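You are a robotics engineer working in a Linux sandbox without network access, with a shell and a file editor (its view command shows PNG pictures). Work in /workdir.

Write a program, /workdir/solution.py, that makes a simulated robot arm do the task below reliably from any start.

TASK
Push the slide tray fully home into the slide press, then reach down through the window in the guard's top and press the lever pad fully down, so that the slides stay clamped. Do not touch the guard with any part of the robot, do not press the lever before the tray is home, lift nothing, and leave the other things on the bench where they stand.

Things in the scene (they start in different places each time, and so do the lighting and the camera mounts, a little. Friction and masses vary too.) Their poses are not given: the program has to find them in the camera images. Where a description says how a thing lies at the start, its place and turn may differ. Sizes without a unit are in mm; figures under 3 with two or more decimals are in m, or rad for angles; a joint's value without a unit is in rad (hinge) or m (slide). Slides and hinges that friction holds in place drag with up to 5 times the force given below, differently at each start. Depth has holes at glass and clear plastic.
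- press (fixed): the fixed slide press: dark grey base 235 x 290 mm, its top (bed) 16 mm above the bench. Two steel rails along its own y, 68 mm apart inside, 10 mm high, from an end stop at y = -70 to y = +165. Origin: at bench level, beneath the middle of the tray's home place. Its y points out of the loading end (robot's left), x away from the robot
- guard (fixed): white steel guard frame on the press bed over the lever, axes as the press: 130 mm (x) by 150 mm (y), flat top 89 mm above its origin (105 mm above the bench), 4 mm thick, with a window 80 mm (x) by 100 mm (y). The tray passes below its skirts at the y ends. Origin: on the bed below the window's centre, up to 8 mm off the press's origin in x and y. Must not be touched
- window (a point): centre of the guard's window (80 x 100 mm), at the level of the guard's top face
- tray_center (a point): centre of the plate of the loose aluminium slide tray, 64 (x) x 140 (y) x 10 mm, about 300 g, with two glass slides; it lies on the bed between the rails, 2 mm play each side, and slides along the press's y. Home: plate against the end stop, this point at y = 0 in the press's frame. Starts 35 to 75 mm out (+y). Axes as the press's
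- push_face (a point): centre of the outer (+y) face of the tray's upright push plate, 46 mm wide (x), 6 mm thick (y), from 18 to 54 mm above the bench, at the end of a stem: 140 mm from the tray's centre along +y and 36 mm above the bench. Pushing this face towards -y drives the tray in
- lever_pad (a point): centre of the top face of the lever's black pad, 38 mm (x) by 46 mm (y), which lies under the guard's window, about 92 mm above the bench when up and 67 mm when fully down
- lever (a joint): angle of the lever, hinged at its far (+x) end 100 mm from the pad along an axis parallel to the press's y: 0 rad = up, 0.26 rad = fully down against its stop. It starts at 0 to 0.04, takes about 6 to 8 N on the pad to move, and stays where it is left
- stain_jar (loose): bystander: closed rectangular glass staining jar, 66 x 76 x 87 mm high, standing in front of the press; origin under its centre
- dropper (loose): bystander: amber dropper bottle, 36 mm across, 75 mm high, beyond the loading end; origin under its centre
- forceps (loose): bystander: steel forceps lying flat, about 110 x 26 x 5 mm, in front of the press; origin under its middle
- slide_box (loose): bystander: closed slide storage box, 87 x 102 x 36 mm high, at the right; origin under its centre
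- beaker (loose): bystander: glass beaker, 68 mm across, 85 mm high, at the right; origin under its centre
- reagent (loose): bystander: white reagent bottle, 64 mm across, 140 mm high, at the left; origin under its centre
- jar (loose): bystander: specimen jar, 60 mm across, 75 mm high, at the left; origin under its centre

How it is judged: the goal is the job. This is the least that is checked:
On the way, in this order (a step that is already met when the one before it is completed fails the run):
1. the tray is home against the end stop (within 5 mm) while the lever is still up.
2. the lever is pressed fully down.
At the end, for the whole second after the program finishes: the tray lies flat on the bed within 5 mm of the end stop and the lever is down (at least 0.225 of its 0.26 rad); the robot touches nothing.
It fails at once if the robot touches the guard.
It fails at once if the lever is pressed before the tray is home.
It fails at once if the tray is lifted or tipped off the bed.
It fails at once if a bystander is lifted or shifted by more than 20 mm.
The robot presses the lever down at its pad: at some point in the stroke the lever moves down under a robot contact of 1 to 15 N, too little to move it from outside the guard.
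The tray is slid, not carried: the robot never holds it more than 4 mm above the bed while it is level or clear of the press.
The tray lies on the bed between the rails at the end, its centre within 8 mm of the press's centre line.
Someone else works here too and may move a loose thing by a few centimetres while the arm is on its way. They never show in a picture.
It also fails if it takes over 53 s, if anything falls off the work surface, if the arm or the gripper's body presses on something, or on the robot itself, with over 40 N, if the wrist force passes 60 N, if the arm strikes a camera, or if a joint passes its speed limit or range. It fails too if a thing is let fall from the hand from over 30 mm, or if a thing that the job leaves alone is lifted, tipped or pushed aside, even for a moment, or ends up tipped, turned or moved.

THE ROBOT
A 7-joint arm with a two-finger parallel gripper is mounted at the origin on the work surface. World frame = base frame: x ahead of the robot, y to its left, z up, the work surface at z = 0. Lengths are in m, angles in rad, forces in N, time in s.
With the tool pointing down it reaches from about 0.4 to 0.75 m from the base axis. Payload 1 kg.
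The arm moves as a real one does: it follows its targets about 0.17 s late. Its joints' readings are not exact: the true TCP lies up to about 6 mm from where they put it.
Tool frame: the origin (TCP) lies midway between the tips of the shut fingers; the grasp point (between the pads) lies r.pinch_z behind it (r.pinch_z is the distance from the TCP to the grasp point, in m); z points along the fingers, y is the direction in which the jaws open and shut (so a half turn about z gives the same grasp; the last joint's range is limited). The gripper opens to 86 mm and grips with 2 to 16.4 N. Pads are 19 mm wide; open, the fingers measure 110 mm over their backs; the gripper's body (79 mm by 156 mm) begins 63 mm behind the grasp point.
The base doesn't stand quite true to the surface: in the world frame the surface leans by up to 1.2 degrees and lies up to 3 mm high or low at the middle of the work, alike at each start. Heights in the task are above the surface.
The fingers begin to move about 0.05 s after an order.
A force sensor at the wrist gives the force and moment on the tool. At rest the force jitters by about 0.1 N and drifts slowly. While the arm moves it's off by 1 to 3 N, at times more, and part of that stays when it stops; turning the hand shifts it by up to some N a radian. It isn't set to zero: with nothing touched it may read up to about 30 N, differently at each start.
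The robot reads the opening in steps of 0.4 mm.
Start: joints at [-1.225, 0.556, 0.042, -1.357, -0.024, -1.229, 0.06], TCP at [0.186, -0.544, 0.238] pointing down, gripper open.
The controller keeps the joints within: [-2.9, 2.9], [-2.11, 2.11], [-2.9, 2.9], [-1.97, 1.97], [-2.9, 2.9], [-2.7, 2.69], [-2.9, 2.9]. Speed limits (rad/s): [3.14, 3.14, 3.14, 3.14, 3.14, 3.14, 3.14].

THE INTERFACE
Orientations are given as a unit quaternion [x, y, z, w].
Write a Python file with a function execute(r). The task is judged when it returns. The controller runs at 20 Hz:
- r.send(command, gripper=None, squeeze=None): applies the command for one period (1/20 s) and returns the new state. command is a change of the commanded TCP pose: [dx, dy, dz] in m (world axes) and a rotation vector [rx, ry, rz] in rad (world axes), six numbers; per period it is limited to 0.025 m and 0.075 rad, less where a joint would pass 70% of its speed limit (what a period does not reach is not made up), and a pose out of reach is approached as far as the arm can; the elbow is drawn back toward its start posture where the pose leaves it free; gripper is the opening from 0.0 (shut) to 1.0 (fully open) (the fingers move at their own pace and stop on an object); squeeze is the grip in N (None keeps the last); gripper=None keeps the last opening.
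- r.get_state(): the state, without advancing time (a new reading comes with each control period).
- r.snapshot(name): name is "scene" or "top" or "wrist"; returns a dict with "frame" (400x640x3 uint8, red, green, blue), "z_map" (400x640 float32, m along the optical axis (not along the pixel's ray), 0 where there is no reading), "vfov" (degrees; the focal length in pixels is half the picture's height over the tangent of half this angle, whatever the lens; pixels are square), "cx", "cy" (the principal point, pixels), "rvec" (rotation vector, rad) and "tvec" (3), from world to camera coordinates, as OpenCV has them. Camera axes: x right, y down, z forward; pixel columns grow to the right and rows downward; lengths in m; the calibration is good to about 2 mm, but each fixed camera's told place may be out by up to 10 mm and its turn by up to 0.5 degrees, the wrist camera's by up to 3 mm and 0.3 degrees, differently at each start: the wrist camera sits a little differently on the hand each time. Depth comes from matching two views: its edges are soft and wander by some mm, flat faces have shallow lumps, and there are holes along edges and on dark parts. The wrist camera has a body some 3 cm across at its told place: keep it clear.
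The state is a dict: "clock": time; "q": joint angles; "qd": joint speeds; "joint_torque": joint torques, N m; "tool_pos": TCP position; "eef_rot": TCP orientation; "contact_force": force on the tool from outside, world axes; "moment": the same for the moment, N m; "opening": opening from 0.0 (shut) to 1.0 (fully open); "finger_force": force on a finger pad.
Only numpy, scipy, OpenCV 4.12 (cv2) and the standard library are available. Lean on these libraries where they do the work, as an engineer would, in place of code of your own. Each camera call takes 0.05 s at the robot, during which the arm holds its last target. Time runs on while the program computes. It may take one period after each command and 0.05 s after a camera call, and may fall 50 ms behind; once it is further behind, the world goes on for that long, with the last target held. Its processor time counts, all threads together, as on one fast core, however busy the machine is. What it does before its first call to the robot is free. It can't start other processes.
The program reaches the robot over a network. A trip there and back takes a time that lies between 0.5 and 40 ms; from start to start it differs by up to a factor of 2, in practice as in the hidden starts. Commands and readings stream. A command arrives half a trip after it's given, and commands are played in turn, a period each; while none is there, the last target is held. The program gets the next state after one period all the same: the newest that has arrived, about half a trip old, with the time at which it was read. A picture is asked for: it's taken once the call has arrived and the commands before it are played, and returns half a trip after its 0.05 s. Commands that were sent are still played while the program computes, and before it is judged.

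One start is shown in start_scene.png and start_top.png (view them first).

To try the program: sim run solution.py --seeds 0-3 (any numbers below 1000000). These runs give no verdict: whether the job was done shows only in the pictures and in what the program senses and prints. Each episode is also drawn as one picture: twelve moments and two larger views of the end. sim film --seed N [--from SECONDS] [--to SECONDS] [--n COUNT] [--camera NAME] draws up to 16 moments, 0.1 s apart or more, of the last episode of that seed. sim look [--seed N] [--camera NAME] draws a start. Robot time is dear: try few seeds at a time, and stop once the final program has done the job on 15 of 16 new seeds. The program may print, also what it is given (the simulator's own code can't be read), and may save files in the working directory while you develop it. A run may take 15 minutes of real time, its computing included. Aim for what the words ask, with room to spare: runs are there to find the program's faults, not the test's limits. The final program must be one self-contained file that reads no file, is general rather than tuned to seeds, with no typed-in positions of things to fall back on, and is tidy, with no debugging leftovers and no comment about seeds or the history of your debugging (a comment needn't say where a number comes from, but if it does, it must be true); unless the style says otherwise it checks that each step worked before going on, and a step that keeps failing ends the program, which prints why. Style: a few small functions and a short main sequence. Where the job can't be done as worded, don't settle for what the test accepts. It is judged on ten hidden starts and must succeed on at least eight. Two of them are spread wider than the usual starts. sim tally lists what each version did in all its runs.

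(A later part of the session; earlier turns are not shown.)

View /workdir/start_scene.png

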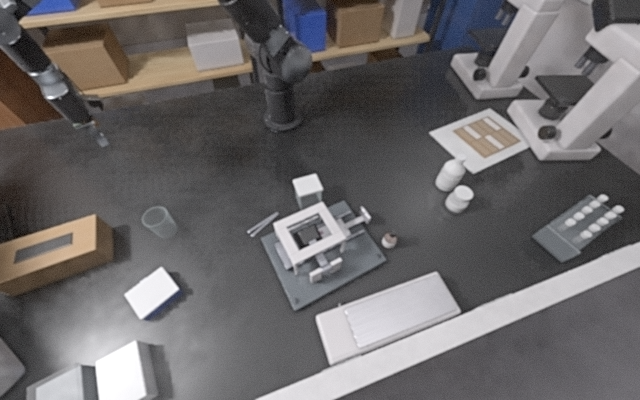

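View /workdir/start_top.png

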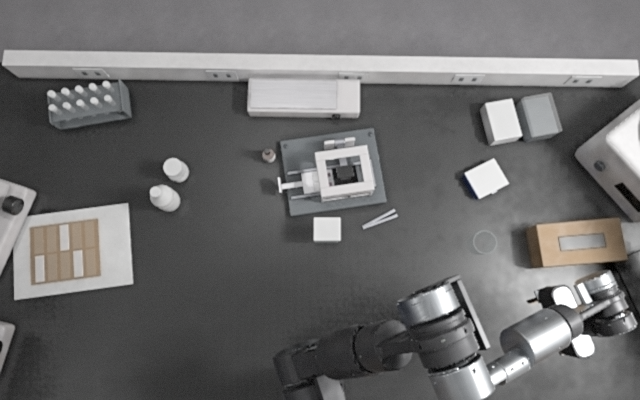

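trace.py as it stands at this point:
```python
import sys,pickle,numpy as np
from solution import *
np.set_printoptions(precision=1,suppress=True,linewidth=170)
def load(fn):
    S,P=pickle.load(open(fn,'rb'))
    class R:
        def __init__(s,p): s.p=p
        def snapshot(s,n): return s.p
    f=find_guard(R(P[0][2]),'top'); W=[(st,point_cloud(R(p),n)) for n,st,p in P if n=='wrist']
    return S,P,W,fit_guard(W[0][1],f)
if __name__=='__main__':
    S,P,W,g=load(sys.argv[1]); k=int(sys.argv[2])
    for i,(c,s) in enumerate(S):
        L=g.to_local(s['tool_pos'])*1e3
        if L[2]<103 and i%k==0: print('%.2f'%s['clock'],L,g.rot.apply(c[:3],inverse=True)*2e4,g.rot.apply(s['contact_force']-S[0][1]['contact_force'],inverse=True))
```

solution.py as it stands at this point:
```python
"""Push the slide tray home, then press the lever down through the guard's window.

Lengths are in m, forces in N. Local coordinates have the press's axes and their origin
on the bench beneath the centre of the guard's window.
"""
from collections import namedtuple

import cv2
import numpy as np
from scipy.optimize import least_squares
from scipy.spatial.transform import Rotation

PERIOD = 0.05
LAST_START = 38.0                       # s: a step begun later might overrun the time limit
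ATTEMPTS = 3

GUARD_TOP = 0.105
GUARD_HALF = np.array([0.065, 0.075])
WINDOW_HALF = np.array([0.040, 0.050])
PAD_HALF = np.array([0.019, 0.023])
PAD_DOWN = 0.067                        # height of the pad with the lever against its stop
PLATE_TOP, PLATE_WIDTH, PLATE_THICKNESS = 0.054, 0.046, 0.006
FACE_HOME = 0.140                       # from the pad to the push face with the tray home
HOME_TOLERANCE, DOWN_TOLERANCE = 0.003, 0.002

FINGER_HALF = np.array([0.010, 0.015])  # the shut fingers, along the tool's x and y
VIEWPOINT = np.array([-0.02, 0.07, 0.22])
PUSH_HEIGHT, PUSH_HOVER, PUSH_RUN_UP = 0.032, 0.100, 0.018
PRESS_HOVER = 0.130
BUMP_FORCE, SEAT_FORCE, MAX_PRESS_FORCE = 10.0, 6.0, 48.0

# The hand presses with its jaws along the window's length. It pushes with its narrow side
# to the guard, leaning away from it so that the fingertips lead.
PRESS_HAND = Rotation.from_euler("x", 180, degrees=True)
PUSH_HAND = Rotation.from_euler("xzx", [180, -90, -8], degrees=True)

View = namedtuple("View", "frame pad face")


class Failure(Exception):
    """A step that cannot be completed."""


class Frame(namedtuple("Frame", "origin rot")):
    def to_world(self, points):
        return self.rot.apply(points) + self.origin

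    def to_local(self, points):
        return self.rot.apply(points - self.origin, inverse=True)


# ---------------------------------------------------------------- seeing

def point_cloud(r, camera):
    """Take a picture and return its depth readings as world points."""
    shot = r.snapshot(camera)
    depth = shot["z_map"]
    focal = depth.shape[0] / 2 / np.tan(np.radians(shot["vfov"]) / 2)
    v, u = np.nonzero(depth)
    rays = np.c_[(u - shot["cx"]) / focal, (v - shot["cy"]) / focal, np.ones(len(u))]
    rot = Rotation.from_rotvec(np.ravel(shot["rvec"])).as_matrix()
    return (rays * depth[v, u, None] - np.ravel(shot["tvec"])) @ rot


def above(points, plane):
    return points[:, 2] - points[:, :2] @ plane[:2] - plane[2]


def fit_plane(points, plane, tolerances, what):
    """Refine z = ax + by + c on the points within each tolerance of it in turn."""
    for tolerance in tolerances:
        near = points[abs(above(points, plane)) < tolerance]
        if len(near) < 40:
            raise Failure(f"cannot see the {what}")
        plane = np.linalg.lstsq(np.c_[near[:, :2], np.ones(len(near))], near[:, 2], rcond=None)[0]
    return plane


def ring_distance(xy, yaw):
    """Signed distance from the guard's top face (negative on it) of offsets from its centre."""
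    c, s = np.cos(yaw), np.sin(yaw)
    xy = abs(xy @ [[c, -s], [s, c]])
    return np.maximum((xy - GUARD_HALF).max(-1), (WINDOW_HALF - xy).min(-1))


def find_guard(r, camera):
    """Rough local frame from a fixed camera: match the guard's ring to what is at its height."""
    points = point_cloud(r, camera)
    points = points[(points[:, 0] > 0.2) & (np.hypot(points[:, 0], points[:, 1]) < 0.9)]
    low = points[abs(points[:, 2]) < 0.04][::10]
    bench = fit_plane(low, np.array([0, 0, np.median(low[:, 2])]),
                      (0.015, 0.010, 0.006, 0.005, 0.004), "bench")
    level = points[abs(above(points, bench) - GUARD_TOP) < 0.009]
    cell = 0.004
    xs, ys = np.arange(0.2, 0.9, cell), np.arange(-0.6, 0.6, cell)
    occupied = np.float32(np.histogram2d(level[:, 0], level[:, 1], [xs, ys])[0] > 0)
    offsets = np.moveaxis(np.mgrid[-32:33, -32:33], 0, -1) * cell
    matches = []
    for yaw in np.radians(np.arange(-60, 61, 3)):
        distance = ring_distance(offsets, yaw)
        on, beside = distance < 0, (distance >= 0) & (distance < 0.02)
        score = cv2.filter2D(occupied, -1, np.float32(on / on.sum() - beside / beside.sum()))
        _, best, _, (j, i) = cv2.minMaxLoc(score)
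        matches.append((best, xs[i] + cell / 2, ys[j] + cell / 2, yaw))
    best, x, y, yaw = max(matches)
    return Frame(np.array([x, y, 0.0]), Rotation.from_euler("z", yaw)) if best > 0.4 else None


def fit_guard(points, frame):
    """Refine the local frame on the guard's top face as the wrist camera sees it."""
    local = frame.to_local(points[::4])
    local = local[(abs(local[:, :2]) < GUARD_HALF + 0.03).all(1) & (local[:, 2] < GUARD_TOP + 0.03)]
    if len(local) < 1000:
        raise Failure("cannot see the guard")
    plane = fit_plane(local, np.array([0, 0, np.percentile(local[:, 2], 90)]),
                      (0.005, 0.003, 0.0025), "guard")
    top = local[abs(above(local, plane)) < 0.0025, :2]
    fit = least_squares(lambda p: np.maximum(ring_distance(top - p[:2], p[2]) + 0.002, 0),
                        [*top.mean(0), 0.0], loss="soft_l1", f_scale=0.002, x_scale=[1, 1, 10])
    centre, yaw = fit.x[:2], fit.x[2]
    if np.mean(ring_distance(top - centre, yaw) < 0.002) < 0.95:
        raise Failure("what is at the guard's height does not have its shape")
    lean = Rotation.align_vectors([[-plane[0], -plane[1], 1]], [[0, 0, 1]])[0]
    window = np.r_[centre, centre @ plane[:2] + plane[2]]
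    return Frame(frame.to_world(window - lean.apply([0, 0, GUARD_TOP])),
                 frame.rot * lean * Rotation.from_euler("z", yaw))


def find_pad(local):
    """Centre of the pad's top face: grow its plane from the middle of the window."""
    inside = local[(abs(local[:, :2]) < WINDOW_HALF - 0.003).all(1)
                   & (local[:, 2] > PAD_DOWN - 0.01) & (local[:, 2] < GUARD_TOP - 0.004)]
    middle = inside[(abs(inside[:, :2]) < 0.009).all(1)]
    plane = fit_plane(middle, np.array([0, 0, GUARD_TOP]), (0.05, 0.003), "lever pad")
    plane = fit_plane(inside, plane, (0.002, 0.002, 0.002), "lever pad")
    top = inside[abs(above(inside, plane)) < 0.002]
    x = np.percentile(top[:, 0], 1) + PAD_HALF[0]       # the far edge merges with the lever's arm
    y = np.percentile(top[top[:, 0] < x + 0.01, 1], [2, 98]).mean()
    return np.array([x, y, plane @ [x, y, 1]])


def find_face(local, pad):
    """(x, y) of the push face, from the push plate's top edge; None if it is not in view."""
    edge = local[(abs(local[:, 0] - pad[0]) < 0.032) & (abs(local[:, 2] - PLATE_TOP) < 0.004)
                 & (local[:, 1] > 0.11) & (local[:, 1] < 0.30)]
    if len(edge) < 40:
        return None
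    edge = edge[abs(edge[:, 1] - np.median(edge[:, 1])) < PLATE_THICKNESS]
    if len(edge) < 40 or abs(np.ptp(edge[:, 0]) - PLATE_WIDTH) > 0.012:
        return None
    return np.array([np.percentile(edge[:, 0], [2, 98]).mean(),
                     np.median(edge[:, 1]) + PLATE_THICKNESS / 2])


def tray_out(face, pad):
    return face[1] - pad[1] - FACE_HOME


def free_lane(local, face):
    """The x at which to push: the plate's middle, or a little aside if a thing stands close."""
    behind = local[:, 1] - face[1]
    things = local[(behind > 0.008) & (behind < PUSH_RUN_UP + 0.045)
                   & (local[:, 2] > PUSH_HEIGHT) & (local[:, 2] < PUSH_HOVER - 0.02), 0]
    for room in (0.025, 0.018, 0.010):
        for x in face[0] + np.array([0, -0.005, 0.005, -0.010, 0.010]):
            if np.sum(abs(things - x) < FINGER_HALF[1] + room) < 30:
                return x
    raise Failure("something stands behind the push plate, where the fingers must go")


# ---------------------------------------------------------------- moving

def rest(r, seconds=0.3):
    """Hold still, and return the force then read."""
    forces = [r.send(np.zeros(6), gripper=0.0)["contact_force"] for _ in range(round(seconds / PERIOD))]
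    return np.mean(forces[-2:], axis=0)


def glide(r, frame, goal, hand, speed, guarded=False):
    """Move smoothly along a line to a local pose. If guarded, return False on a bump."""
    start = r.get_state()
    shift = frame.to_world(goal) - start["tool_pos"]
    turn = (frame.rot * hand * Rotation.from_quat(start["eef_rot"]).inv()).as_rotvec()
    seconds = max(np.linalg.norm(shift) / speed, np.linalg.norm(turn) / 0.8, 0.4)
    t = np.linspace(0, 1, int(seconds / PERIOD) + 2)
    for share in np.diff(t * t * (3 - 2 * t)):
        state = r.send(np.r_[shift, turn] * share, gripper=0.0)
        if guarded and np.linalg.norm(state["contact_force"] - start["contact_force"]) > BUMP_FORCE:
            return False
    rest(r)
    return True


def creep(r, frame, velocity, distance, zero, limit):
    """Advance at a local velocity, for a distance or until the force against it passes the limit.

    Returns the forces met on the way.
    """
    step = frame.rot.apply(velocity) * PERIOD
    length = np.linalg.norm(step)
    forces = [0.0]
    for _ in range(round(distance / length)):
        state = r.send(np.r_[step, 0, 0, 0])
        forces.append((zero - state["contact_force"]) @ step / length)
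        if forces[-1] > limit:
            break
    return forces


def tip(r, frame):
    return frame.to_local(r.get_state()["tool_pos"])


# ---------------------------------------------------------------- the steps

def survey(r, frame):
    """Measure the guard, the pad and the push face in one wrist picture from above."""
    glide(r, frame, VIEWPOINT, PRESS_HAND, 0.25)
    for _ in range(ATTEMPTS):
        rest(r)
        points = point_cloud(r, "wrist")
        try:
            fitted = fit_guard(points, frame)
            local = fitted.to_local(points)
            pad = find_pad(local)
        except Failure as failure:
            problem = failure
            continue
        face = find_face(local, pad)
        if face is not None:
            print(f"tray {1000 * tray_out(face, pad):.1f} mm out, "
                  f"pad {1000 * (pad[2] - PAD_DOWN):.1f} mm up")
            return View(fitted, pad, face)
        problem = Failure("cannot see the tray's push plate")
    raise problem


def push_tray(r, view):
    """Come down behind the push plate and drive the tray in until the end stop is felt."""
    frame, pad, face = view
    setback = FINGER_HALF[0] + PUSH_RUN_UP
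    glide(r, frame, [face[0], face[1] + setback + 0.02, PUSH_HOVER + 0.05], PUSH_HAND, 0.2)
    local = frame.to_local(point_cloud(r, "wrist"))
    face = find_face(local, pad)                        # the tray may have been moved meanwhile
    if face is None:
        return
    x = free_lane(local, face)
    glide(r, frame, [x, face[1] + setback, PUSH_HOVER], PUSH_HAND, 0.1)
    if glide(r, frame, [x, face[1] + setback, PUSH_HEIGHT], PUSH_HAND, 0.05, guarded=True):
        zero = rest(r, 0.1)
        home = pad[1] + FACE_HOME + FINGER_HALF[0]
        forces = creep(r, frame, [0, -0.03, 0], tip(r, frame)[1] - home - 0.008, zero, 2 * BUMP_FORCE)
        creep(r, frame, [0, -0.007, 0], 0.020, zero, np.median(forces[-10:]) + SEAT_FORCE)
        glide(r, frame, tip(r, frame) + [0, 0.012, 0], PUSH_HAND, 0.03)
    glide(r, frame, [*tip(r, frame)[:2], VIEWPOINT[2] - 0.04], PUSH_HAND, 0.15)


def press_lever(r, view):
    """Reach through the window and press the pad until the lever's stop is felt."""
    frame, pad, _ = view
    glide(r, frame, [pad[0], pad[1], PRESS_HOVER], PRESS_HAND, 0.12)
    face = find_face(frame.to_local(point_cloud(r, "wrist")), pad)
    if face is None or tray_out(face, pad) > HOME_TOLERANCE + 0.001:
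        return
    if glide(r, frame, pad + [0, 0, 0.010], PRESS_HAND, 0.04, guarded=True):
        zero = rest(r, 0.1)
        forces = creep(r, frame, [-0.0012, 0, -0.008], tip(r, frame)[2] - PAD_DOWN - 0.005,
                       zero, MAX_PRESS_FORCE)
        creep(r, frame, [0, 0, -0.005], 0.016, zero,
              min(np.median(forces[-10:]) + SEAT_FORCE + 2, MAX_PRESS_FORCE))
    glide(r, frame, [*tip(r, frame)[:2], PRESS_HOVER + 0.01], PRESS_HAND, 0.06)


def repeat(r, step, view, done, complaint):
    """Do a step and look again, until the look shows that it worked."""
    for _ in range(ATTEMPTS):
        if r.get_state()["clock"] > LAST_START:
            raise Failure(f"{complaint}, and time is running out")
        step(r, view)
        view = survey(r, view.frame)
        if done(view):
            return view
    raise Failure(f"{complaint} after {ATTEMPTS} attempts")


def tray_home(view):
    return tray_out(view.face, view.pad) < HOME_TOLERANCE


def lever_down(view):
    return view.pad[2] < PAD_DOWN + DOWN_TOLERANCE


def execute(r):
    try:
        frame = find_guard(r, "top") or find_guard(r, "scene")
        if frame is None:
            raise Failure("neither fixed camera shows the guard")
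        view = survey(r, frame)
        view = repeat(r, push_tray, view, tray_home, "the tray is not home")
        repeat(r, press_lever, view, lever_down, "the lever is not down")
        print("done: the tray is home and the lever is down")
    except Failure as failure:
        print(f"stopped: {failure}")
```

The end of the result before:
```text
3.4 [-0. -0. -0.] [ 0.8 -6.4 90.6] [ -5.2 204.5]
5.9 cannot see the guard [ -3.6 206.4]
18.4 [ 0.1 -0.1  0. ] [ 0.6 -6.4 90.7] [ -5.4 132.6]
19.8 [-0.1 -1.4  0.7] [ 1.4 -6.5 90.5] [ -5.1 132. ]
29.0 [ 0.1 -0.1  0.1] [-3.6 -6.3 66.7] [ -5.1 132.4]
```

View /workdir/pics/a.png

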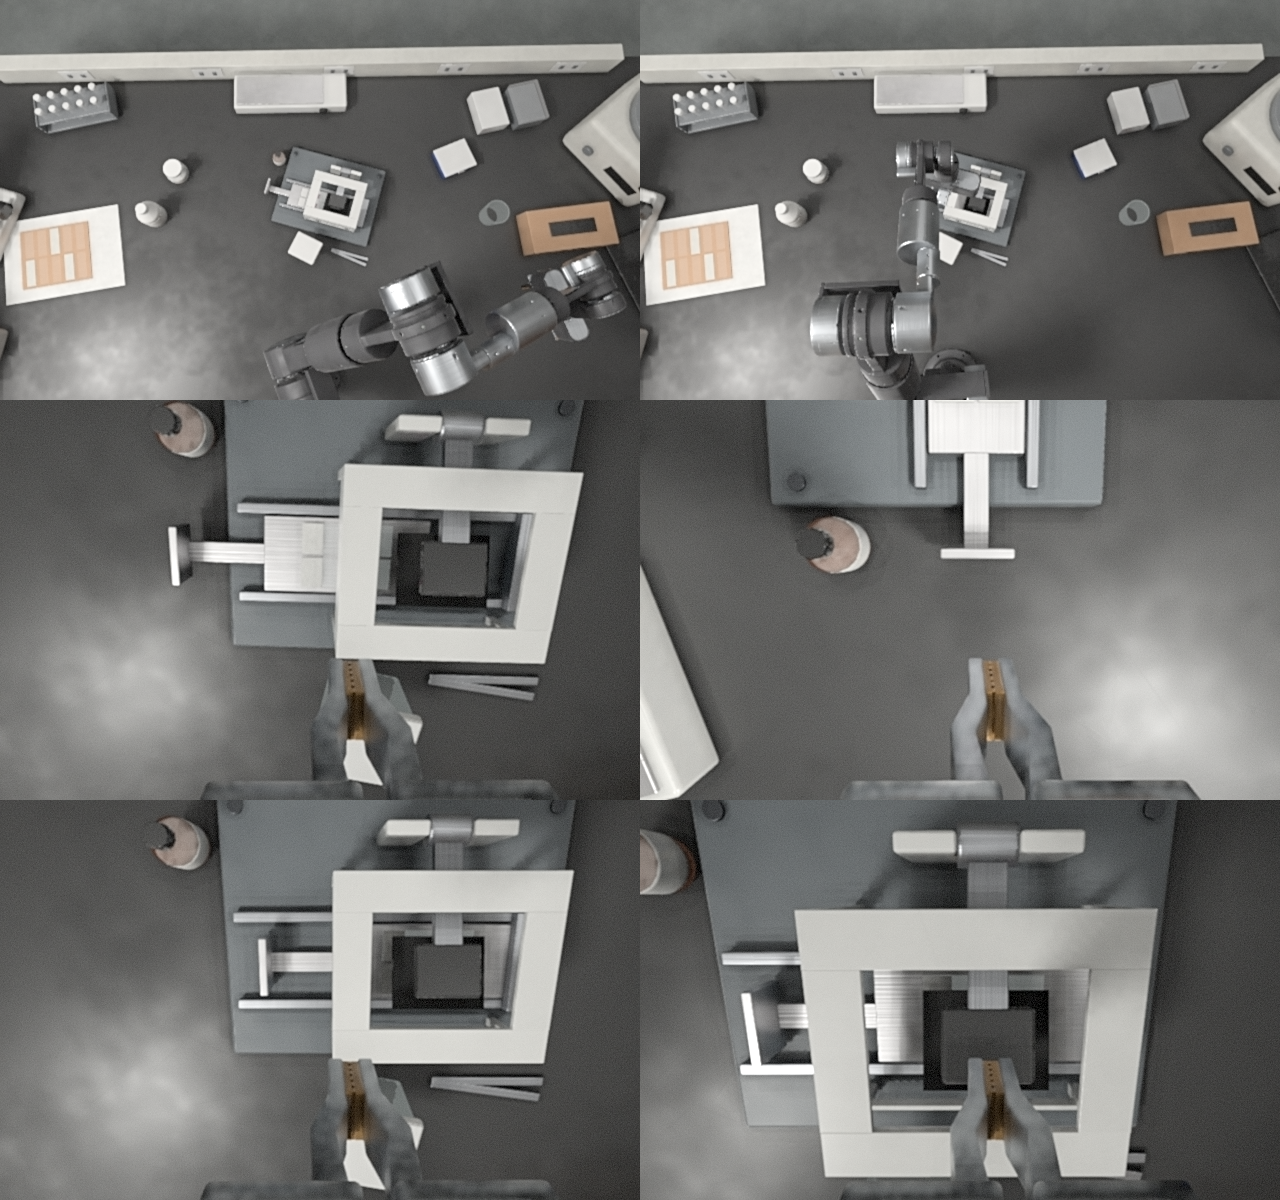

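```bash
cd /workdir; python3 - <<'E'
s=open('solution.py').read()
a=s.index('def creep('); b=s.index('# ---------------------------------------------------------------- the steps')
s=s[:a]+'''def tip(r, frame):
    return frame.to_local(r.get_state()["tool_pos"])


def creep(r, frame, velocity, zero, until, reach):
    """Advance at a local velocity until(local tip, load) holds, for at most the given reach.

    The load is the size of the force beyond its reading at no contact. Returns its recent level.
    """
    step = frame.rot.apply(velocity) * PERIOD
    loads = []
    for _ in range(round(reach / np.linalg.norm(step))):
        state = r.send(np.r_[step, 0, 0, 0])
        loads.append(np.linalg.norm(state["contact_force"] - zero))
        if until(frame.to_local(state["tool_pos"]), loads[-1]):
            break
    return np.median(loads[-10:])


def seat(r, frame, direction, zero, limit):
    """Creep against a stop up to a load, then ease off: the arm yields and must not spring back."""
    direction = np.array(direction, float)
    creep(r, frame, 0.006 * direction, zero, lambda _, load: load > limit, 0.025)
    creep(r, frame, -0.015 * direction, zero, lambda _, load: load < RELEASED_FORCE, 0.015)
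    rest(r, 0.15)


'''+s[b:]
a=s.index('        forces = creep(r, frame, [0, -0.03'); b=s.index('        glide(r, frame, tip(r, frame) + [0, 0.012')
s=s[:a]+'''        drag = creep(r, frame, [0, -0.03, 0], zero,
                     lambda at, load: at[1] < home + SEAT_GAP or load > MAX_PUSH_FORCE, 0.16)
        seat(r, frame, [0, -1, 0], zero, min(drag + SEAT_FORCE, MAX_PUSH_FORCE))
'''+s[b:]
a=s.index('        forces = creep(r, frame, [-0.0012'); b=s.index('    glide(r, frame, [*tip(r, frame)[:2], PRESS_HOVER')
s=s[:a]+'''        drag = creep(r, frame, 0.008 * PAD_PATH, zero,
                     lambda at, load: at[2] < PAD_DOWN + SEAT_GAP or load > MAX_PRESS_FORCE, 0.045)
        seat(r, frame, [0, 0, -1], zero, min(1.15 * drag + SEAT_FORCE, MAX_PRESS_FORCE))
'''+s[b:]
a=s.index('def repeat(')
s=s[:a]+'''def next_step(view):
    """What the picture shows is left to do; None once the job is done."""
    home = tray_out(view.face, view.pad) < HOME_TOLERANCE
    down = view.pad[2] < PAD_DOWN + DOWN_TOLERANCE
    if down and not home:
        raise Failure("the lever is down but the tray is not home")
    if not home:
        return push_tray
    return None if down else press_lever


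def execute(r):
    try:
        frame = find_guard(r, "top") or find_guard(r, "scene")
        if frame is None:
            raise Failure("neither fixed camera shows the guard")
        view = survey(r, frame)
        tried = []
        while step := next_step(view):
            if tried.count(step) == ATTEMPTS:
                raise Failure(f"{step.__name__} has not worked in {ATTEMPTS} attempts")
            if r.get_state()["clock"] > LAST_START:
                raise Failure(f"no time is left for {step.__name__}")
            tried.append(step)
            step(r, view)
            view = survey(r, view.frame)
        print("done: the tray is home and the lever is down")
    except Failure as failure:
        print(f"stopped: {failure}")
'''
s=s.replace('''BUMP_FORCE, SEAT_FORCE, MAX_PRESS_FORCE = 10.0, 6.0, 48.0
''','''PAD_PATH = np.array([-0.25, 0, -1])     # the pad swings away from its hinge as it goes down
SEAT_GAP = 0.007                        # slow down this far before a stop is expected

BUMP_FORCE = 10.0                       # an unexpected contact
SEAT_FORCE = 6.0                        # rise over the sliding drag that marks a stop
RELEASED_FORCE = 3.0
MAX_PUSH_FORCE, MAX_PRESS_FORCE = 20.0, 48.0
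''').replace('LAST_START = 38.0','LAST_START = 37.0').replace("pad + [0, 0, 0.010]","pad + [0, 0, 0.012]").replace("SEAT_GAP or load > MAX_PRESS_FORCE, 0.045","SEAT_GAP or load > MAX_PRESS_FORCE, 0.05")
open('solution.py','w').write(s)
E
cat solution.py harness_tail.py > dev.py; sim run dev.py --seeds 1-4
cat > summ.py <<'E'
from trace import *
for fn in sys.argv[1:]:
    S,P,W,g=load(fn)
    t=np.array([s['clock'] for c,s in S]);L=g.to_local(np.array([s['tool_pos'] for c,s in S]))*1e3
    F=g.rot.apply(np.array([s['contact_force'] for c,s in S]),inverse=True);q=np.array([s['q'] for c,s in S])
    faces=[]
    pad=find_pad(g.to_local(W[0][1]))
    for st,pts in W:
        f=find_face(g.to_local(pts),pad); faces.append(None if f is None else round(float(f[1]*1e3),1))
    print(fn,'guard',(g.origin*1e3).round(),'yaw %.0f'%g.rot.as_euler('xyz',degrees=True)[2],'pad',pad*1e3,'faces',faces)
    k=(L[:,2]<107)&(abs(L[:,1])<80); p=(L[:,2]<45)
    if p.any():
        Fp=F[p]-F[p][8]; print('   push: zmin %.1f ymin %.1f'%(L[p,2].min(),L[p,1].min()),'Fmed',np.median(Fp,0),'Fpeak',Fp[np.linalg.norm(Fp,axis=1).argmax()])
    if k.any():
        Fk=F[k]-F[k][5]; m=(L[k,2]<86)&(L[k,2]>73)&(Fk[:,2]>3)
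        print('   press: x',L[k,0].min().round(1),L[k,0].max().round(1),'y',L[k,1].min().round(1),L[k,1].max().round(1),'zmin %.1f'%L[k,2].min(),'drag',np.median(Fk[m],0),'peak',Fk[Fk[:,2].argmax()],'window gap %.1f'%min(30-abs(L[k,0]).max(),35-abs(L[k,1]).max()))
    print('   joint margin %.2f'%(np.array([2.9,2.11,2.9,1.97,2.9,2.69,2.9])-abs(q).max(0)).min(),(np.array([2.9,2.11,2.9,1.97,2.9,2.69,2.9])-abs(q).max(0)).argmin())
E
python3 summ.py $(ls -tr data/run*)
```

```text
seed 1: ran (31.08 s, 0.18 s of it while the program computed)
  peaks (forces smoothed over 0.04 s; joint_speed as a share of its limit): {'wrist_N': 18.71, 'joint_speed': 0.42}
  printed:
    tray 34.3 mm out, pad 21.7 mm up
    tray -1.0 mm out, pad 21.7 mm up
    tray -0.9 mm out, pad -0.3 mm up
    done: the tray is home and the lever is down
    data/run_5006.pkl
seed 2: ran (30.77 s, 0.19 s of it while the program computed)
  peaks (forces smoothed over 0.04 s; joint_speed as a share of its limit): {'wrist_N': 18.35, 'joint_speed': 0.43}
  printed:
    tray 59.2 mm out, pad 22.6 mm up
    tray -1.2 mm out, pad 22.7 mm up
    tray -1.1 mm out, pad -0.2 mm up
    done: the tray is home and the lever is down
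    data/run_5161.pkl
seed 3: ran (29.42 s, 0.19 s of it while the program computed)
  peaks (forces smoothed over 0.04 s; joint_speed as a share of its limit): {'wrist_N': 18.82, 'joint_speed': 0.46}
  printed:
    tray 38.0 mm out, pad 22.4 mm up
    tray -1.6 mm out, pad 22.5 mm up
    tray -1.5 mm out, pad -0.2 mm up
    done: the tray is home and the lever is down
    data/run_4888.pkl
seed 4: ran (30.47 s, 0.19 s of it while the program computed)
  peaks (forces smoothed over 0.04 s; joint_speed as a share of its limit): {'wrist_N': 18.48, 'joint_speed': 0.42}
  printed:
    tray 54.9 mm out, pad 22.0 mm up
    tray -1.8 mm out, pad 22.0 mm up
    tray -1.7 mm out, pad -0.2 mm up
    done: the tray is home and the lever is down
    data/run_5010.pkl
seed 1 drawn, picture: /workdir/pics/film_9_1.png
seed 2 drawn, picture: /workdir/pics/film_9_2.png
seed 3 drawn, picture: /workdir/pics/film_9_3.png
seed 4 drawn, picture: /workdir/pics/film_9_4.png
4 run
data/run_5101.pkl guard [490. -78.  -2.] yaw -17 pad [ 0.8 -6.4 90.6] faces [204.5, 206.4, 132.5, 130.5, 132.2]
   push: zmin 27.4 ymin 140.9 Fmed [-0.   1.  -0.1] Fpeak [-1.3  7.6  2.2]
   press: x -8.0 1.0 y -5.6 -4.6 zmin 67.1 drag [-3.3  0.4  9.2] peak [-6.   1.2 19.1] window gap 22.0
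   joint margin 0.10 3
data/run_4888.pkl guard [ 488. -206.   -1.] yaw 2 pad [11.8  1.3 89.4] faces [179.3, 179.3, 139.9, 138.8, 139.8]
   push: zmin 29.9 ymin 148.7 Fmed [-0.   0.8  0.2] Fpeak [-1.8  7.9  4.3]
   press: x -0.3 12.4 y 2.2 4.8 zmin 65.7 drag [-1.2  1.6  8.9] peak [-3.3  3.7 18.6] window gap 17.6
   joint margin 0.14 3
data/run_5010.pkl guard [ 550. -109.   -4.] yaw -15 pad [ 3.5  2.3 89. ] faces [197.2, 196.7, 140.6, 139.2, 140.5]
   push: zmin 27.0 ymin 149.1 Fmed [-0.1  0.  -0.1] Fpeak [-0.8  7.   0.1]
   press: x -8.2 5.0 y 4.5 5.0 zmin 69.2 drag [-1.7  0.4  8.9] peak [-3.6  1.2 18.2] window gap 21.8
   joint margin 0.20 3
data/run_5006.pkl guard [579.  79.   0.] yaw 15 pad [ 7.8  1.7 88.7] faces [176.0, 175.3, 140.1, 138.6, 139.9]
   push: zmin 27.7 ymin 146.4 Fmed [ 0.3  0.3 -0.1] Fpeak [-1.   6.6  3.3]
   press: x -4.6 8.6 y 3.3 4.6 zmin 66.8 drag [-1.5  1.4  8.6] peak [-3.8  2.6 18.3] window gap 21.4
   joint margin 0.05 3
data/run_5161.pkl guard [ 522. -174.   -2.] yaw -15 pad [ 3.6 -3.3 89.6] faces [196.0, 199.2, 135.4, 134.4, 135.3]
   push: zmin 27.6 ymin 144.9 Fmed [-0.1  0.4 -0.4] Fpeak [-1.5  7.2  2.4]
   press: x -6.4 6.4 y -2.0 -1.5 zmin 67.3 drag [-1.6  1.1  9.2] peak [-3.7  2.2 18.3] window gap 23.6
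   joint margin 0.24 3
```

```bash
cd /workdir; python3 - <<'E'
from trace import *
np.set_printoptions(precision=2)
for fn in ('data/run_5006.pkl','data/run_5101.pkl'):
    S,P,W,g=load(fn)
    for c,s in S[::12]: print('%.1f'%s['clock'],s['tool_pos'],'r=%.2f'%np.hypot(*s['tool_pos'][:2]),s['q'])
    print()
E
python3 trace.py data/run_4888.pkl 1 | awk '$1>23.6 || ($1>11.5 && $1<14.5)'
```

```text
0.3 [ 0.19 -0.54  0.24] r=0.58 [-1.23  0.56  0.04 -1.36 -0.02 -1.23  0.06]
0.9 [ 0.21 -0.5   0.24] r=0.54 [-1.16  0.49  0.04 -1.47 -0.02 -1.18  0.03]
1.5 [ 0.28 -0.36  0.24] r=0.45 [-0.92  0.31  0.07 -1.76 -0.02 -1.07  0.01]
2.1 [ 0.37 -0.17  0.23] r=0.41 [-0.49  0.2   0.15 -1.92 -0.04 -1.02  0.11]
2.7 [0.46 0.02 0.23] r=0.46 [-0.13  0.28  0.29 -1.82 -0.1  -1.04  0.23]
3.3 [0.52 0.14 0.22] r=0.53 [ 0.07  0.43  0.34 -1.61 -0.16 -1.12  0.23]
3.9 [0.53 0.16 0.22] r=0.55 [ 0.14  0.47  0.29 -1.55 -0.15 -1.14  0.2 ]
4.6 [0.53 0.17 0.22] r=0.55 [ 0.21  0.49  0.21 -1.53 -0.12 -1.13  0.3 ]
5.2 [0.52 0.22 0.19] r=0.57 [ 0.44  0.57  0.04 -1.49 -0.09 -1.06  0.94]
5.8 [0.52 0.28 0.16] r=0.59 [ 0.65  0.7  -0.11 -1.39 -0.05 -1.07  1.65]
6.4 [0.52 0.29 0.15] r=0.60 [ 0.7   0.75 -0.14 -1.33 -0.04 -1.09  1.92]
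7.1 [0.53 0.28 0.11] r=0.60 [ 0.66  0.79 -0.12 -1.38 -0.06 -1.    1.92]
7.7 [0.53 0.28 0.1 ] r=0.60 [ 0.64  0.79 -0.1  -1.4  -0.07 -0.97  1.92]
8.3 [0.53 0.28 0.06] r=0.60 [ 0.63  0.84 -0.09 -1.43 -0.09 -0.9   1.94]
8.9 [0.53 0.28 0.03] r=0.60 [ 0.63  0.88 -0.08 -1.44 -0.1  -0.85  1.96]
9.5 [0.53 0.27 0.03] r=0.60 [ 0.62  0.88 -0.07 -1.45 -0.11 -0.84  1.96]
10.1 [0.54 0.25 0.03] r=0.60 [ 0.59  0.87 -0.07 -1.47 -0.11 -0.83  1.93]
10.7 [0.54 0.24 0.03] r=0.59 [ 0.56  0.87 -0.06 -1.48 -0.12 -0.81  1.91]
11.3 [0.55 0.23 0.03] r=0.59 [ 0.54  0.86 -0.06 -1.49 -0.12 -0.81  1.89]
11.9 [0.55 0.22 0.03] r=0.59 [ 0.53  0.86 -0.06 -1.5  -0.12 -0.8   1.89]
12.5 [0.55 0.22 0.03] r=0.59 [ 0.53  0.86 -0.06 -1.5  -0.12 -0.8   1.88]
13.1 [0.55 0.22 0.03] r=0.59 [ 0.53  0.86 -0.06 -1.5  -0.12 -0.8   1.89]
13.7 [0.55 0.23 0.03] r=0.59 [ 0.54  0.86 -0.06 -1.5  -0.13 -0.81  1.9 ]
14.3 [0.54 0.24 0.03] r=0.59 [ 0.56  0.86 -0.05 -1.49 -0.13 -0.81  1.92]
14.9 [0.54 0.24 0.1 ] r=0.59 [ 0.56  0.77 -0.05 -1.46 -0.12 -0.94  1.9 ]
15.5 [0.54 0.24 0.18] r=0.59 [ 0.55  0.67 -0.04 -1.38 -0.12 -1.12  1.88]
16.1 [0.54 0.23 0.19] r=0.59 [ 0.51  0.64 -0.   -1.4  -0.14 -1.11  1.74]
16.7 [0.54 0.19 0.2 ] r=0.57 [ 0.34  0.54  0.12 -1.5  -0.16 -1.07  1.09]
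17.3 [0.54 0.15 0.22] r=0.56 [ 0.16  0.49  0.24 -1.53 -0.14 -1.1   0.38]
17.9 [0.54 0.14 0.22] r=0.56 [ 0.13  0.48  0.24 -1.52 -0.12 -1.13  0.13]
18.6 [0.54 0.13 0.21] r=0.56 [ 0.16  0.5   0.19 -1.51 -0.09 -1.12  0.1 ]
19.2 [0.58 0.09 0.14] r=0.58 [ 0.1   0.64  0.15 -1.5  -0.09 -1.    0.01]
19.8 [0.58 0.08 0.13] r=0.59 [ 0.1   0.67  0.12 -1.49 -0.09 -0.97 -0.02]
20.4 [0.58 0.08 0.1 ] r=0.59 [ 0.12  0.71  0.1  -1.51 -0.07 -0.92 -0.02]
21.0 [0.58 0.08 0.1 ] r=0.59 [ 0.13  0.71  0.09 -1.51 -0.06 -0.91 -0.03]
21.6 [0.58 0.08 0.09] r=0.59 [ 0.13  0.72  0.07 -1.51 -0.05 -0.9  -0.04]
22.2 [0.58 0.08 0.09] r=0.59 [ 0.14  0.73  0.06 -1.51 -0.04 -0.89 -0.05]
22.8 [0.58 0.08 0.09] r=0.59 [ 0.15  0.73  0.05 -1.52 -0.04 -0.88 -0.05]
23.4 [0.58 0.08 0.08] r=0.59 [ 0.15  0.74  0.04 -1.52 -0.03 -0.87 -0.06]
24.0 [0.58 0.08 0.08] r=0.59 [ 0.15  0.74  0.04 -1.53 -0.02 -0.85 -0.06]
24.6 [0.58 0.08 0.07] r=0.58 [ 0.16  0.75  0.03 -1.53 -0.02 -0.84 -0.07]
25.2 [0.58 0.08 0.07] r=0.58 [ 0.16  0.76  0.03 -1.53 -0.02 -0.83 -0.07]
25.8 [0.58 0.08 0.07] r=0.58 [ 0.16  0.76  0.03 -1.53 -0.01 -0.83 -0.07]
26.4 [0.58 0.08 0.07] r=0.58 [ 0.16  0.76  0.02 -1.53 -0.01 -0.83 -0.07]
27.0 [0.57 0.08 0.07] r=0.58 [ 0.16  0.75  0.02 -1.53 -0.01 -0.85 -0.07]
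27.6 [0.58 0.08 0.1 ] r=0.58 [ 0.17  0.72  0.02 -1.52 -0.01 -0.89 -0.08]
28.2 [0.58 0.08 0.14] r=0.58 [ 0.17  0.66  0.02 -1.49 -0.01 -0.97 -0.07]
28.8 [0.57 0.09 0.16] r=0.58 [ 0.19  0.62  0.02 -1.48 -0.01 -1.02 -0.05]
29.4 [0.54 0.14 0.22] r=0.56 [ 0.28  0.53  0.02 -1.46 -0.01 -1.13  0.04]

0.3 [ 0.19 -0.54  0.24] r=0.58 [-1.23  0.56  0.04 -1.36 -0.02 -1.23  0.06]
0.9 [ 0.22 -0.5   0.24] r=0.54 [-1.14  0.48  0.04 -1.48 -0.02 -1.17  0.05]
1.5 [ 0.3  -0.34  0.23] r=0.45 [-0.84  0.3   0.07 -1.77 -0.03 -1.06  0.11]
2.1 [ 0.41 -0.15  0.23] r=0.43 [-0.44  0.24  0.19 -1.87 -0.06 -1.02  0.3 ]
2.7 [ 0.48 -0.02  0.22] r=0.48 [-0.18  0.33  0.25 -1.77 -0.1  -1.05  0.4 ]
3.3 [ 0.49 -0.    0.22] r=0.49 [-0.11  0.36  0.21 -1.72 -0.09 -1.06  0.4 ]
4.0 [0.49 0.01 0.21] r=0.49 [-0.02  0.39  0.13 -1.7  -0.07 -1.05  0.55]
4.6 [0.52 0.07 0.19] r=0.52 [ 0.23  0.51 -0.01 -1.61 -0.07 -1.03  1.24]
5.2 [0.55 0.14 0.16] r=0.56 [ 0.42  0.68 -0.13 -1.43 -0.02 -1.08  1.96]
5.8 [0.56 0.16 0.15] r=0.58 [ 0.46  0.74 -0.14 -1.36 -0.01 -1.12  2.23]
6.5 [0.55 0.15 0.11] r=0.57 [ 0.43  0.76 -0.12 -1.43 -0.03 -1.02  2.23]
7.1 [0.55 0.15 0.1 ] r=0.57 [ 0.41  0.77 -0.1  -1.45 -0.04 -0.99  2.24]
7.7 [0.55 0.15 0.06] r=0.57 [ 0.41  0.81 -0.09 -1.47 -0.06 -0.92  2.25]
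8.3 [0.55 0.15 0.03] r=0.57 [ 0.4   0.86 -0.07 -1.49 -0.07 -0.86  2.27]
8.9 [0.55 0.14 0.03] r=0.57 [ 0.39  0.86 -0.07 -1.5  -0.08 -0.85  2.27]
9.5 [0.55 0.13 0.03] r=0.56 [ 0.37  0.84 -0.07 -1.54 -0.08 -0.83  2.25]
10.1 [0.54 0.11 0.03] r=0.55 [ 0.35  0.83 -0.07 -1.57 -0.08 -0.8   2.23]
10.7 [0.54 0.09 0.03] r=0.55 [ 0.32  0.81 -0.07 -1.61 -0.08 -0.78  2.2 ]
11.3 [0.53 0.07 0.03] r=0.54 [ 0.3   0.8  -0.08 -1.64 -0.08 -0.76  2.17]
11.9 [0.53 0.07 0.03] r=0.53 [ 0.28  0.8  -0.08 -1.65 -0.08 -0.75  2.16]
12.5 [0.53 0.06 0.03] r=0.53 [ 0.28  0.8  -0.08 -1.66 -0.08 -0.74  2.15]
13.1 [0.53 0.06 0.03] r=0.53 [ 0.27  0.79 -0.08 -1.66 -0.08 -0.74  2.15]
13.7 [0.53 0.06 0.03] r=0.53 [ 0.27  0.79 -0.08 -1.67 -0.08 -0.73  2.14]
14.3 [0.53 0.06 0.03] r=0.53 [ 0.28  0.79 -0.09 -1.66 -0.08 -0.75  2.16]
14.9 [0.53 0.06 0.07] r=0.53 [ 0.28  0.74 -0.09 -1.64 -0.08 -0.82  2.15]
15.5 [0.53 0.06 0.17] r=0.53 [ 0.28  0.58 -0.08 -1.55 -0.08 -1.05  2.12]
16.1 [0.53 0.06 0.18] r=0.53 [ 0.26  0.56 -0.06 -1.55 -0.09 -1.06  2.06]
16.7 [0.51 0.04 0.2 ] r=0.52 [ 0.14  0.47  0.04 -1.65 -0.12 -1.02  1.54]
17.3 [0.5  0.   0.21] r=0.50 [-0.04  0.38  0.15 -1.72 -0.1  -1.02  0.79]
17.9 [ 0.49 -0.01  0.22] r=0.49 [-0.1   0.36  0.18 -1.72 -0.06 -1.04  0.39]
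18.6 [ 0.49 -0.01  0.22] r=0.49 [-0.07  0.37  0.12 -1.71 -0.04 -1.04  0.37]
19.2 [ 0.49 -0.06  0.16] r=0.49 [-0.12  0.46  0.07 -1.77 -0.02 -0.9   0.25]
19.8 [ 0.49 -0.09  0.13] r=0.49 [-0.16  0.52  0.04 -1.79 -0.01 -0.82  0.18]
20.4 [ 0.49 -0.08  0.11] r=0.50 [-0.15  0.56  0.02 -1.8   0.   -0.77  0.17]
21.0 [ 0.49 -0.08  0.1 ] r=0.49 [-0.13  0.57  0.01 -1.8   0.01 -0.75  0.16]
21.6 [ 0.49 -0.08  0.09] r=0.49 [-0.13  0.58 -0.01 -1.8   0.02 -0.74  0.15]
22.2 [ 0.49 -0.08  0.09] r=0.50 [-0.12  0.59 -0.02 -1.8   0.03 -0.73  0.14]
22.8 [ 0.49 -0.08  0.09] r=0.49 [-0.11  0.6  -0.03 -1.81  0.04 -0.72  0.13]
23.4 [ 0.49 -0.08  0.08] r=0.49 [-0.11  0.61 -0.03 -1.81  0.05 -0.71  0.13]
24.0 [ 0.48 -0.08  0.08] r=0.49 [-0.1   0.62 -0.04 -1.81  0.05 -0.7   0.12]
24.6 [ 0.48 -0.08  0.07] r=0.49 [-0.1   0.63 -0.04 -1.82  0.06 -0.69  0.12]
25.2 [ 0.48 -0.08  0.07] r=0.49 [-0.1   0.63 -0.05 -1.82  0.06 -0.68  0.11]
25.8 [ 0.48 -0.08  0.07] r=0.49 [-0.09  0.64 -0.05 -1.82  0.07 -0.67  0.11]
26.4 [ 0.48 -0.08  0.06] r=0.49 [-0.09  0.64 -0.05 -1.82  0.07 -0.67  0.11]
27.0 [ 0.48 -0.08  0.1 ] r=0.49 [-0.09  0.59 -0.06 -1.8   0.07 -0.74  0.11]
27.6 [ 0.48 -0.08  0.13] r=0.49 [-0.09  0.53 -0.06 -1.77  0.06 -0.83  0.12]
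28.2 [ 0.49 -0.04  0.18] r=0.49 [-0.    0.46 -0.06 -1.72  0.05 -0.95  0.22]
28.8 [ 0.49 -0.01  0.22] r=0.49 [ 0.06  0.41 -0.05 -1.67  0.04 -1.05  0.3 ]

11.53 [  6.1 148.8  30.6] [-0. 15.  0.] [-1.1  3.7  1.5]
11.57 [  6.3 148.9  30.7] [-0. 15.  0.] [-1.   2.4  0.6]
11.62 [  6.5 149.   30.7] [-0. 15.  0.] [-0.3  0.7 -0.6]
11.68 [  6.9 149.3  30.9] [0. 0. 0.] [-0.  -0.8 -0.4]
11.72 [  7.2 150.4  31. ] [0. 0. 0.] [ 0.2 -0.4 -0.2]
11.78 [  7.3 151.9  30.8] [0. 0. 0.] [-0.2 -0.4 -0.5]
11.82 [  7.4 153.   30.7] [-0.   8.2  0. ] [ 0.1 -0.2 -0.7]
11.88 [  7.6 153.3  30.9] [-0.  22.1  0. ] [ 0.3 -0.4 -0.2]
11.93 [  7.6 153.5  30.9] [-0.  31.9  0. ] [ 0.4 -0.4 -0.4]
11.97 [  7.4 153.8  31. ] [-0.  37.9  0. ] [ 0.1 -0.4 -0.7]
12.03 [  7.7 154.4  31.2] [-0.  39.8  0. ] [ 0.2 -0.8 -0.5]
12.07 [  7.9 155.6  31.3] [-0.  37.9  0. ] [ 0.3 -1.  -0.5]
12.12 [  7.9 157.4  31.3] [-0.  31.9  0. ] [ 0.3 -0.4 -0.1]
12.18 [  8.2 159.4  31.4] [-0.  22.1  0. ] [ 0.5 -0.5  0. ]
12.22 [  8.1 161.4  31.5] [-0.   8.2  0. ] [-0.1 -0.5  0.1]
12.28 [  7.9 163.2  31.5] [0. 0. 0.] [ 0.1 -0.3  0.1]
12.32 [  8.  164.5  31.5] [0. 0. 0.] [ 0.4 -0.4 -0.2]
12.38 [  8.  165.3  31.6] [0. 0. 0.] [ 0.  -0.3 -0.1]
12.43 [  7.8 165.6  31.6] [0. 0. 0.] [ 0.2 -0.7 -0.2]
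12.47 [  7.7 165.6  31.6] [0. 0. 0.] [ 0.  -0.7 -0.3]
12.53 [  7.7 165.6  31.7] [0. 0. 0.] [ 0.  -0.6 -0.1]
12.57 [  7.7 165.6  31.7] [-0.   0.  21.5] [ 0.3 -0.4 -0.1]
12.62 [  7.6 165.6  31.7] [-0.   0.  61.5] [ 0.1 -0.7 -0.4]
12.68 [  7.3 165.6  31.7] [-0.   0.  97.1] [ 0.4 -0.4 -0.3]
12.72 [  6.5 165.6  31.8] [ -0.    0.  128.3] [ 0.7 -0.1 -0.5]
12.78 [  4.9 165.7  33.1] [ -0.   0. 155.] [ 0.2 -0.4 -1.2]
12.82 [  4.  165.7  36.6] [ -0.    0.  177.2] [ 0.  -0.5 -1.3]
12.88 [  3.8 165.8  41.9] [ -0.   0. 195.] [-0.1 -0.4 -1. ]
12.93 [  4.3 166.   48.8] [ -0.    0.  208.3] [ 1.1  0.  -1.6]
12.97 [  5.  166.2  56.9] [ -0.    0.  217.2] [ 0.8  0.4 -0.8]
13.03 [  5.2 166.3  65.8] [ -0.    0.  221.7] [ 1.  -0.2 -0.1]
13.07 [  5.2 166.3  75.3] [ -0.    0.  221.7] [ 0.2 -1.3 -0. ]
13.12 [  5.2 166.3  85.5] [ -0.    0.  217.2] [-0.3 -1.   0.1]
13.18 [  5.4 166.3  96.1] [ -0.    0.  208.3] [ 0.6 -0.3 -0.9]
23.64 [ 5.3  2.5 68.7] [ 0. -0. -6.] [-0.7  1.6  8.4]
23.69 [ 5.3  2.5 68.4] [ 0. -0. -6.] [-0.9  1.4  8.5]
23.74 [ 5.3  2.5 68.1] [ 0. -0. -6.] [-0.8  1.7  8.5]
23.79 [ 5.3  2.5 67.7] [ 0. -0. -6.] [-0.9  1.7  8.4]
23.84 [ 5.2  2.5 67.5] [ 0. -0. -6.] [-1.   1.9  8.6]
23.89 [ 5.3  2.5 67.2] [ 0. -0. -6.] [-0.8  1.9  8.7]
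23.94 [ 5.2  2.5 66.9] [ 0. -0. -6.] [-1.   1.8  8.9]
23.99 [ 5.2  2.5 66.6] [ 0. -0. -6.] [-1.2  1.5  8.9]
24.04 [ 5.2  2.5 66.3] [ 0. -0. -6.] [-1.   1.7  9.1]
24.09 [ 5.2  2.5 66. ] [ 0. -0. -6.] [-1.2  1.7  9. ]
24.14 [ 5.2  2.5 65.8] [ 0. -0. -6.] [-1.5  2.  10.1]
24.19 [ 5.2  2.5 65.8] [ 0. -0. -6.] [-1.6  2.2 11.3]
24.24 [ 5.2  2.5 65.8] [ 0. -0. -6.] [-1.9  2.6 12.9]
24.29 [ 5.1  2.5 65.8] [ 0. -0. -6.] [-2.3  2.7 13.9]
24.34 [ 5.2  2.4 65.8] [ 0. -0. -6.] [-2.4  3.  14.9]
24.39 [ 5.2  2.5 65.7] [ 0. -0. -6.] [-2.6  3.3 16.3]
24.44 [ 5.2  2.5 65.7] [-0.  0. 15.] [-2.9  3.5 17.6]
24.49 [ 5.2  2.5 65.7] [-0.  0. 15.] [-3.2  3.6 18.5]
24.54 [ 5.2  2.4 65.7] [-0.  0. 15.] [-3.   3.5 18.2]
24.59 [ 5.2  2.4 65.7] [-0.  0. 15.] [-3.   3.5 18.3]
24.64 [ 5.2  2.5 65.7] [-0.  0. 15.] [-3.   3.5 18.1]
24.69 [ 5.2  2.5 65.7] [-0.  0. 15.] [-2.9  3.6 18. ]
24.74 [ 5.2  2.5 65.7] [-0.  0. 15.] [-2.7  3.3 17.6]
24.79 [ 5.2  2.5 65.7] [-0.  0. 15.] [-2.4  3.1 17.1]
24.84 [ 5.2  2.5 65.7] [-0.  0. 15.] [-1.6  2.8 16.1]
24.89 [ 5.1  2.5 65.7] [-0.  0. 15.] [-1.1  2.4 15.4]
24.94 [ 5.1  2.5 65.7] [-0.  0. 15.] [-0.4  2.2 14.7]
24.99 [ 5.1  2.5 65.7] [-0.  0. 15.] [-0.   1.9 13.7]
25.04 [ 5.1  2.5 65.8] [-0.  0. 15.] [ 0.9  1.3 10.4]
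25.09 [ 5.1  2.5 65.8] [-0.  0. 15.] [1.5 0.4 7.6]
25.14 [ 5.1  2.5 65.9] [-0.  0. 15.] [ 2.1 -0.2  4.7]
25.19 [ 5.   2.6 65.9] [-0.  0. 15.] [ 2.9 -0.8  1.9]
25.24 [ 3.   3.3 66. ] [-0.  0. 15.] [ 2.  -0.4 -0.1]
25.29 [-0.3  4.8 66.2] [0. 0. 0.] [-0.7  0.7 -0.5]
25.34 [ 0.7  4.2 67.5] [0. 0. 0.] [ 0.1 -0.3 -0.2]
25.39 [ 1.6  3.6 69.4] [0. 0. 0.] [ 0.5 -0.1  0.3]
25.44 [ 1.4  3.7 70.5] [-0.   0.   7.2] [-0.3  0.   0. ]
25.49 [ 1.8  3.5 71.2] [-0.   0.  20.6] [ 0.  -0.4 -0.4]
25.54 [ 2.3  3.2 72.1] [-0.   0.  32.9] [ 0.1 -0.1 -0.3]
25.59 [ 2.8  3.1 72.9] [-0.   0.  43.9] [-0.1 -0.2 -0.2]
25.64 [ 3.  3. 74.] [-0.   0.  53.7] [ 0.3 -0.1 -0.4]
25.69 [ 3.1  2.8 75.6] [-0.   0.  62.3] [ 0.  -0.7 -0.1]
25.74 [ 3.3  2.8 77.6] [-0.   0.  69.7] [-0.3  0.3 -0.5]
25.79 [ 3.6  2.9 80.1] [-0.   0.  75.8] [0.1 0.  0.2]
25.84 [ 3.8  3.  82.9] [-0.   0.  80.7] [ 0.3 -0.4 -0.4]
25.89 [ 4.   3.  86.2] [-0.   0.  84.4] [-0.2 -0.1  0.1]
25.94 [ 4.1  2.9 89.8] [-0.   0.  86.8] [ 0.1 -0.8 -0.9]
25.99 [ 4.2  3.  93.6] [-0.   0.  88.1] [-0.2  0.  -1.3]
26.04 [ 4.3  3.  97.7] [-0.   0.  88.1] [ 0.  -0.5 -0.8]
26.09 [  4.3   3.  101.9] [-0.   0.  86.8] [-0.4  0.9 -1.5]
```

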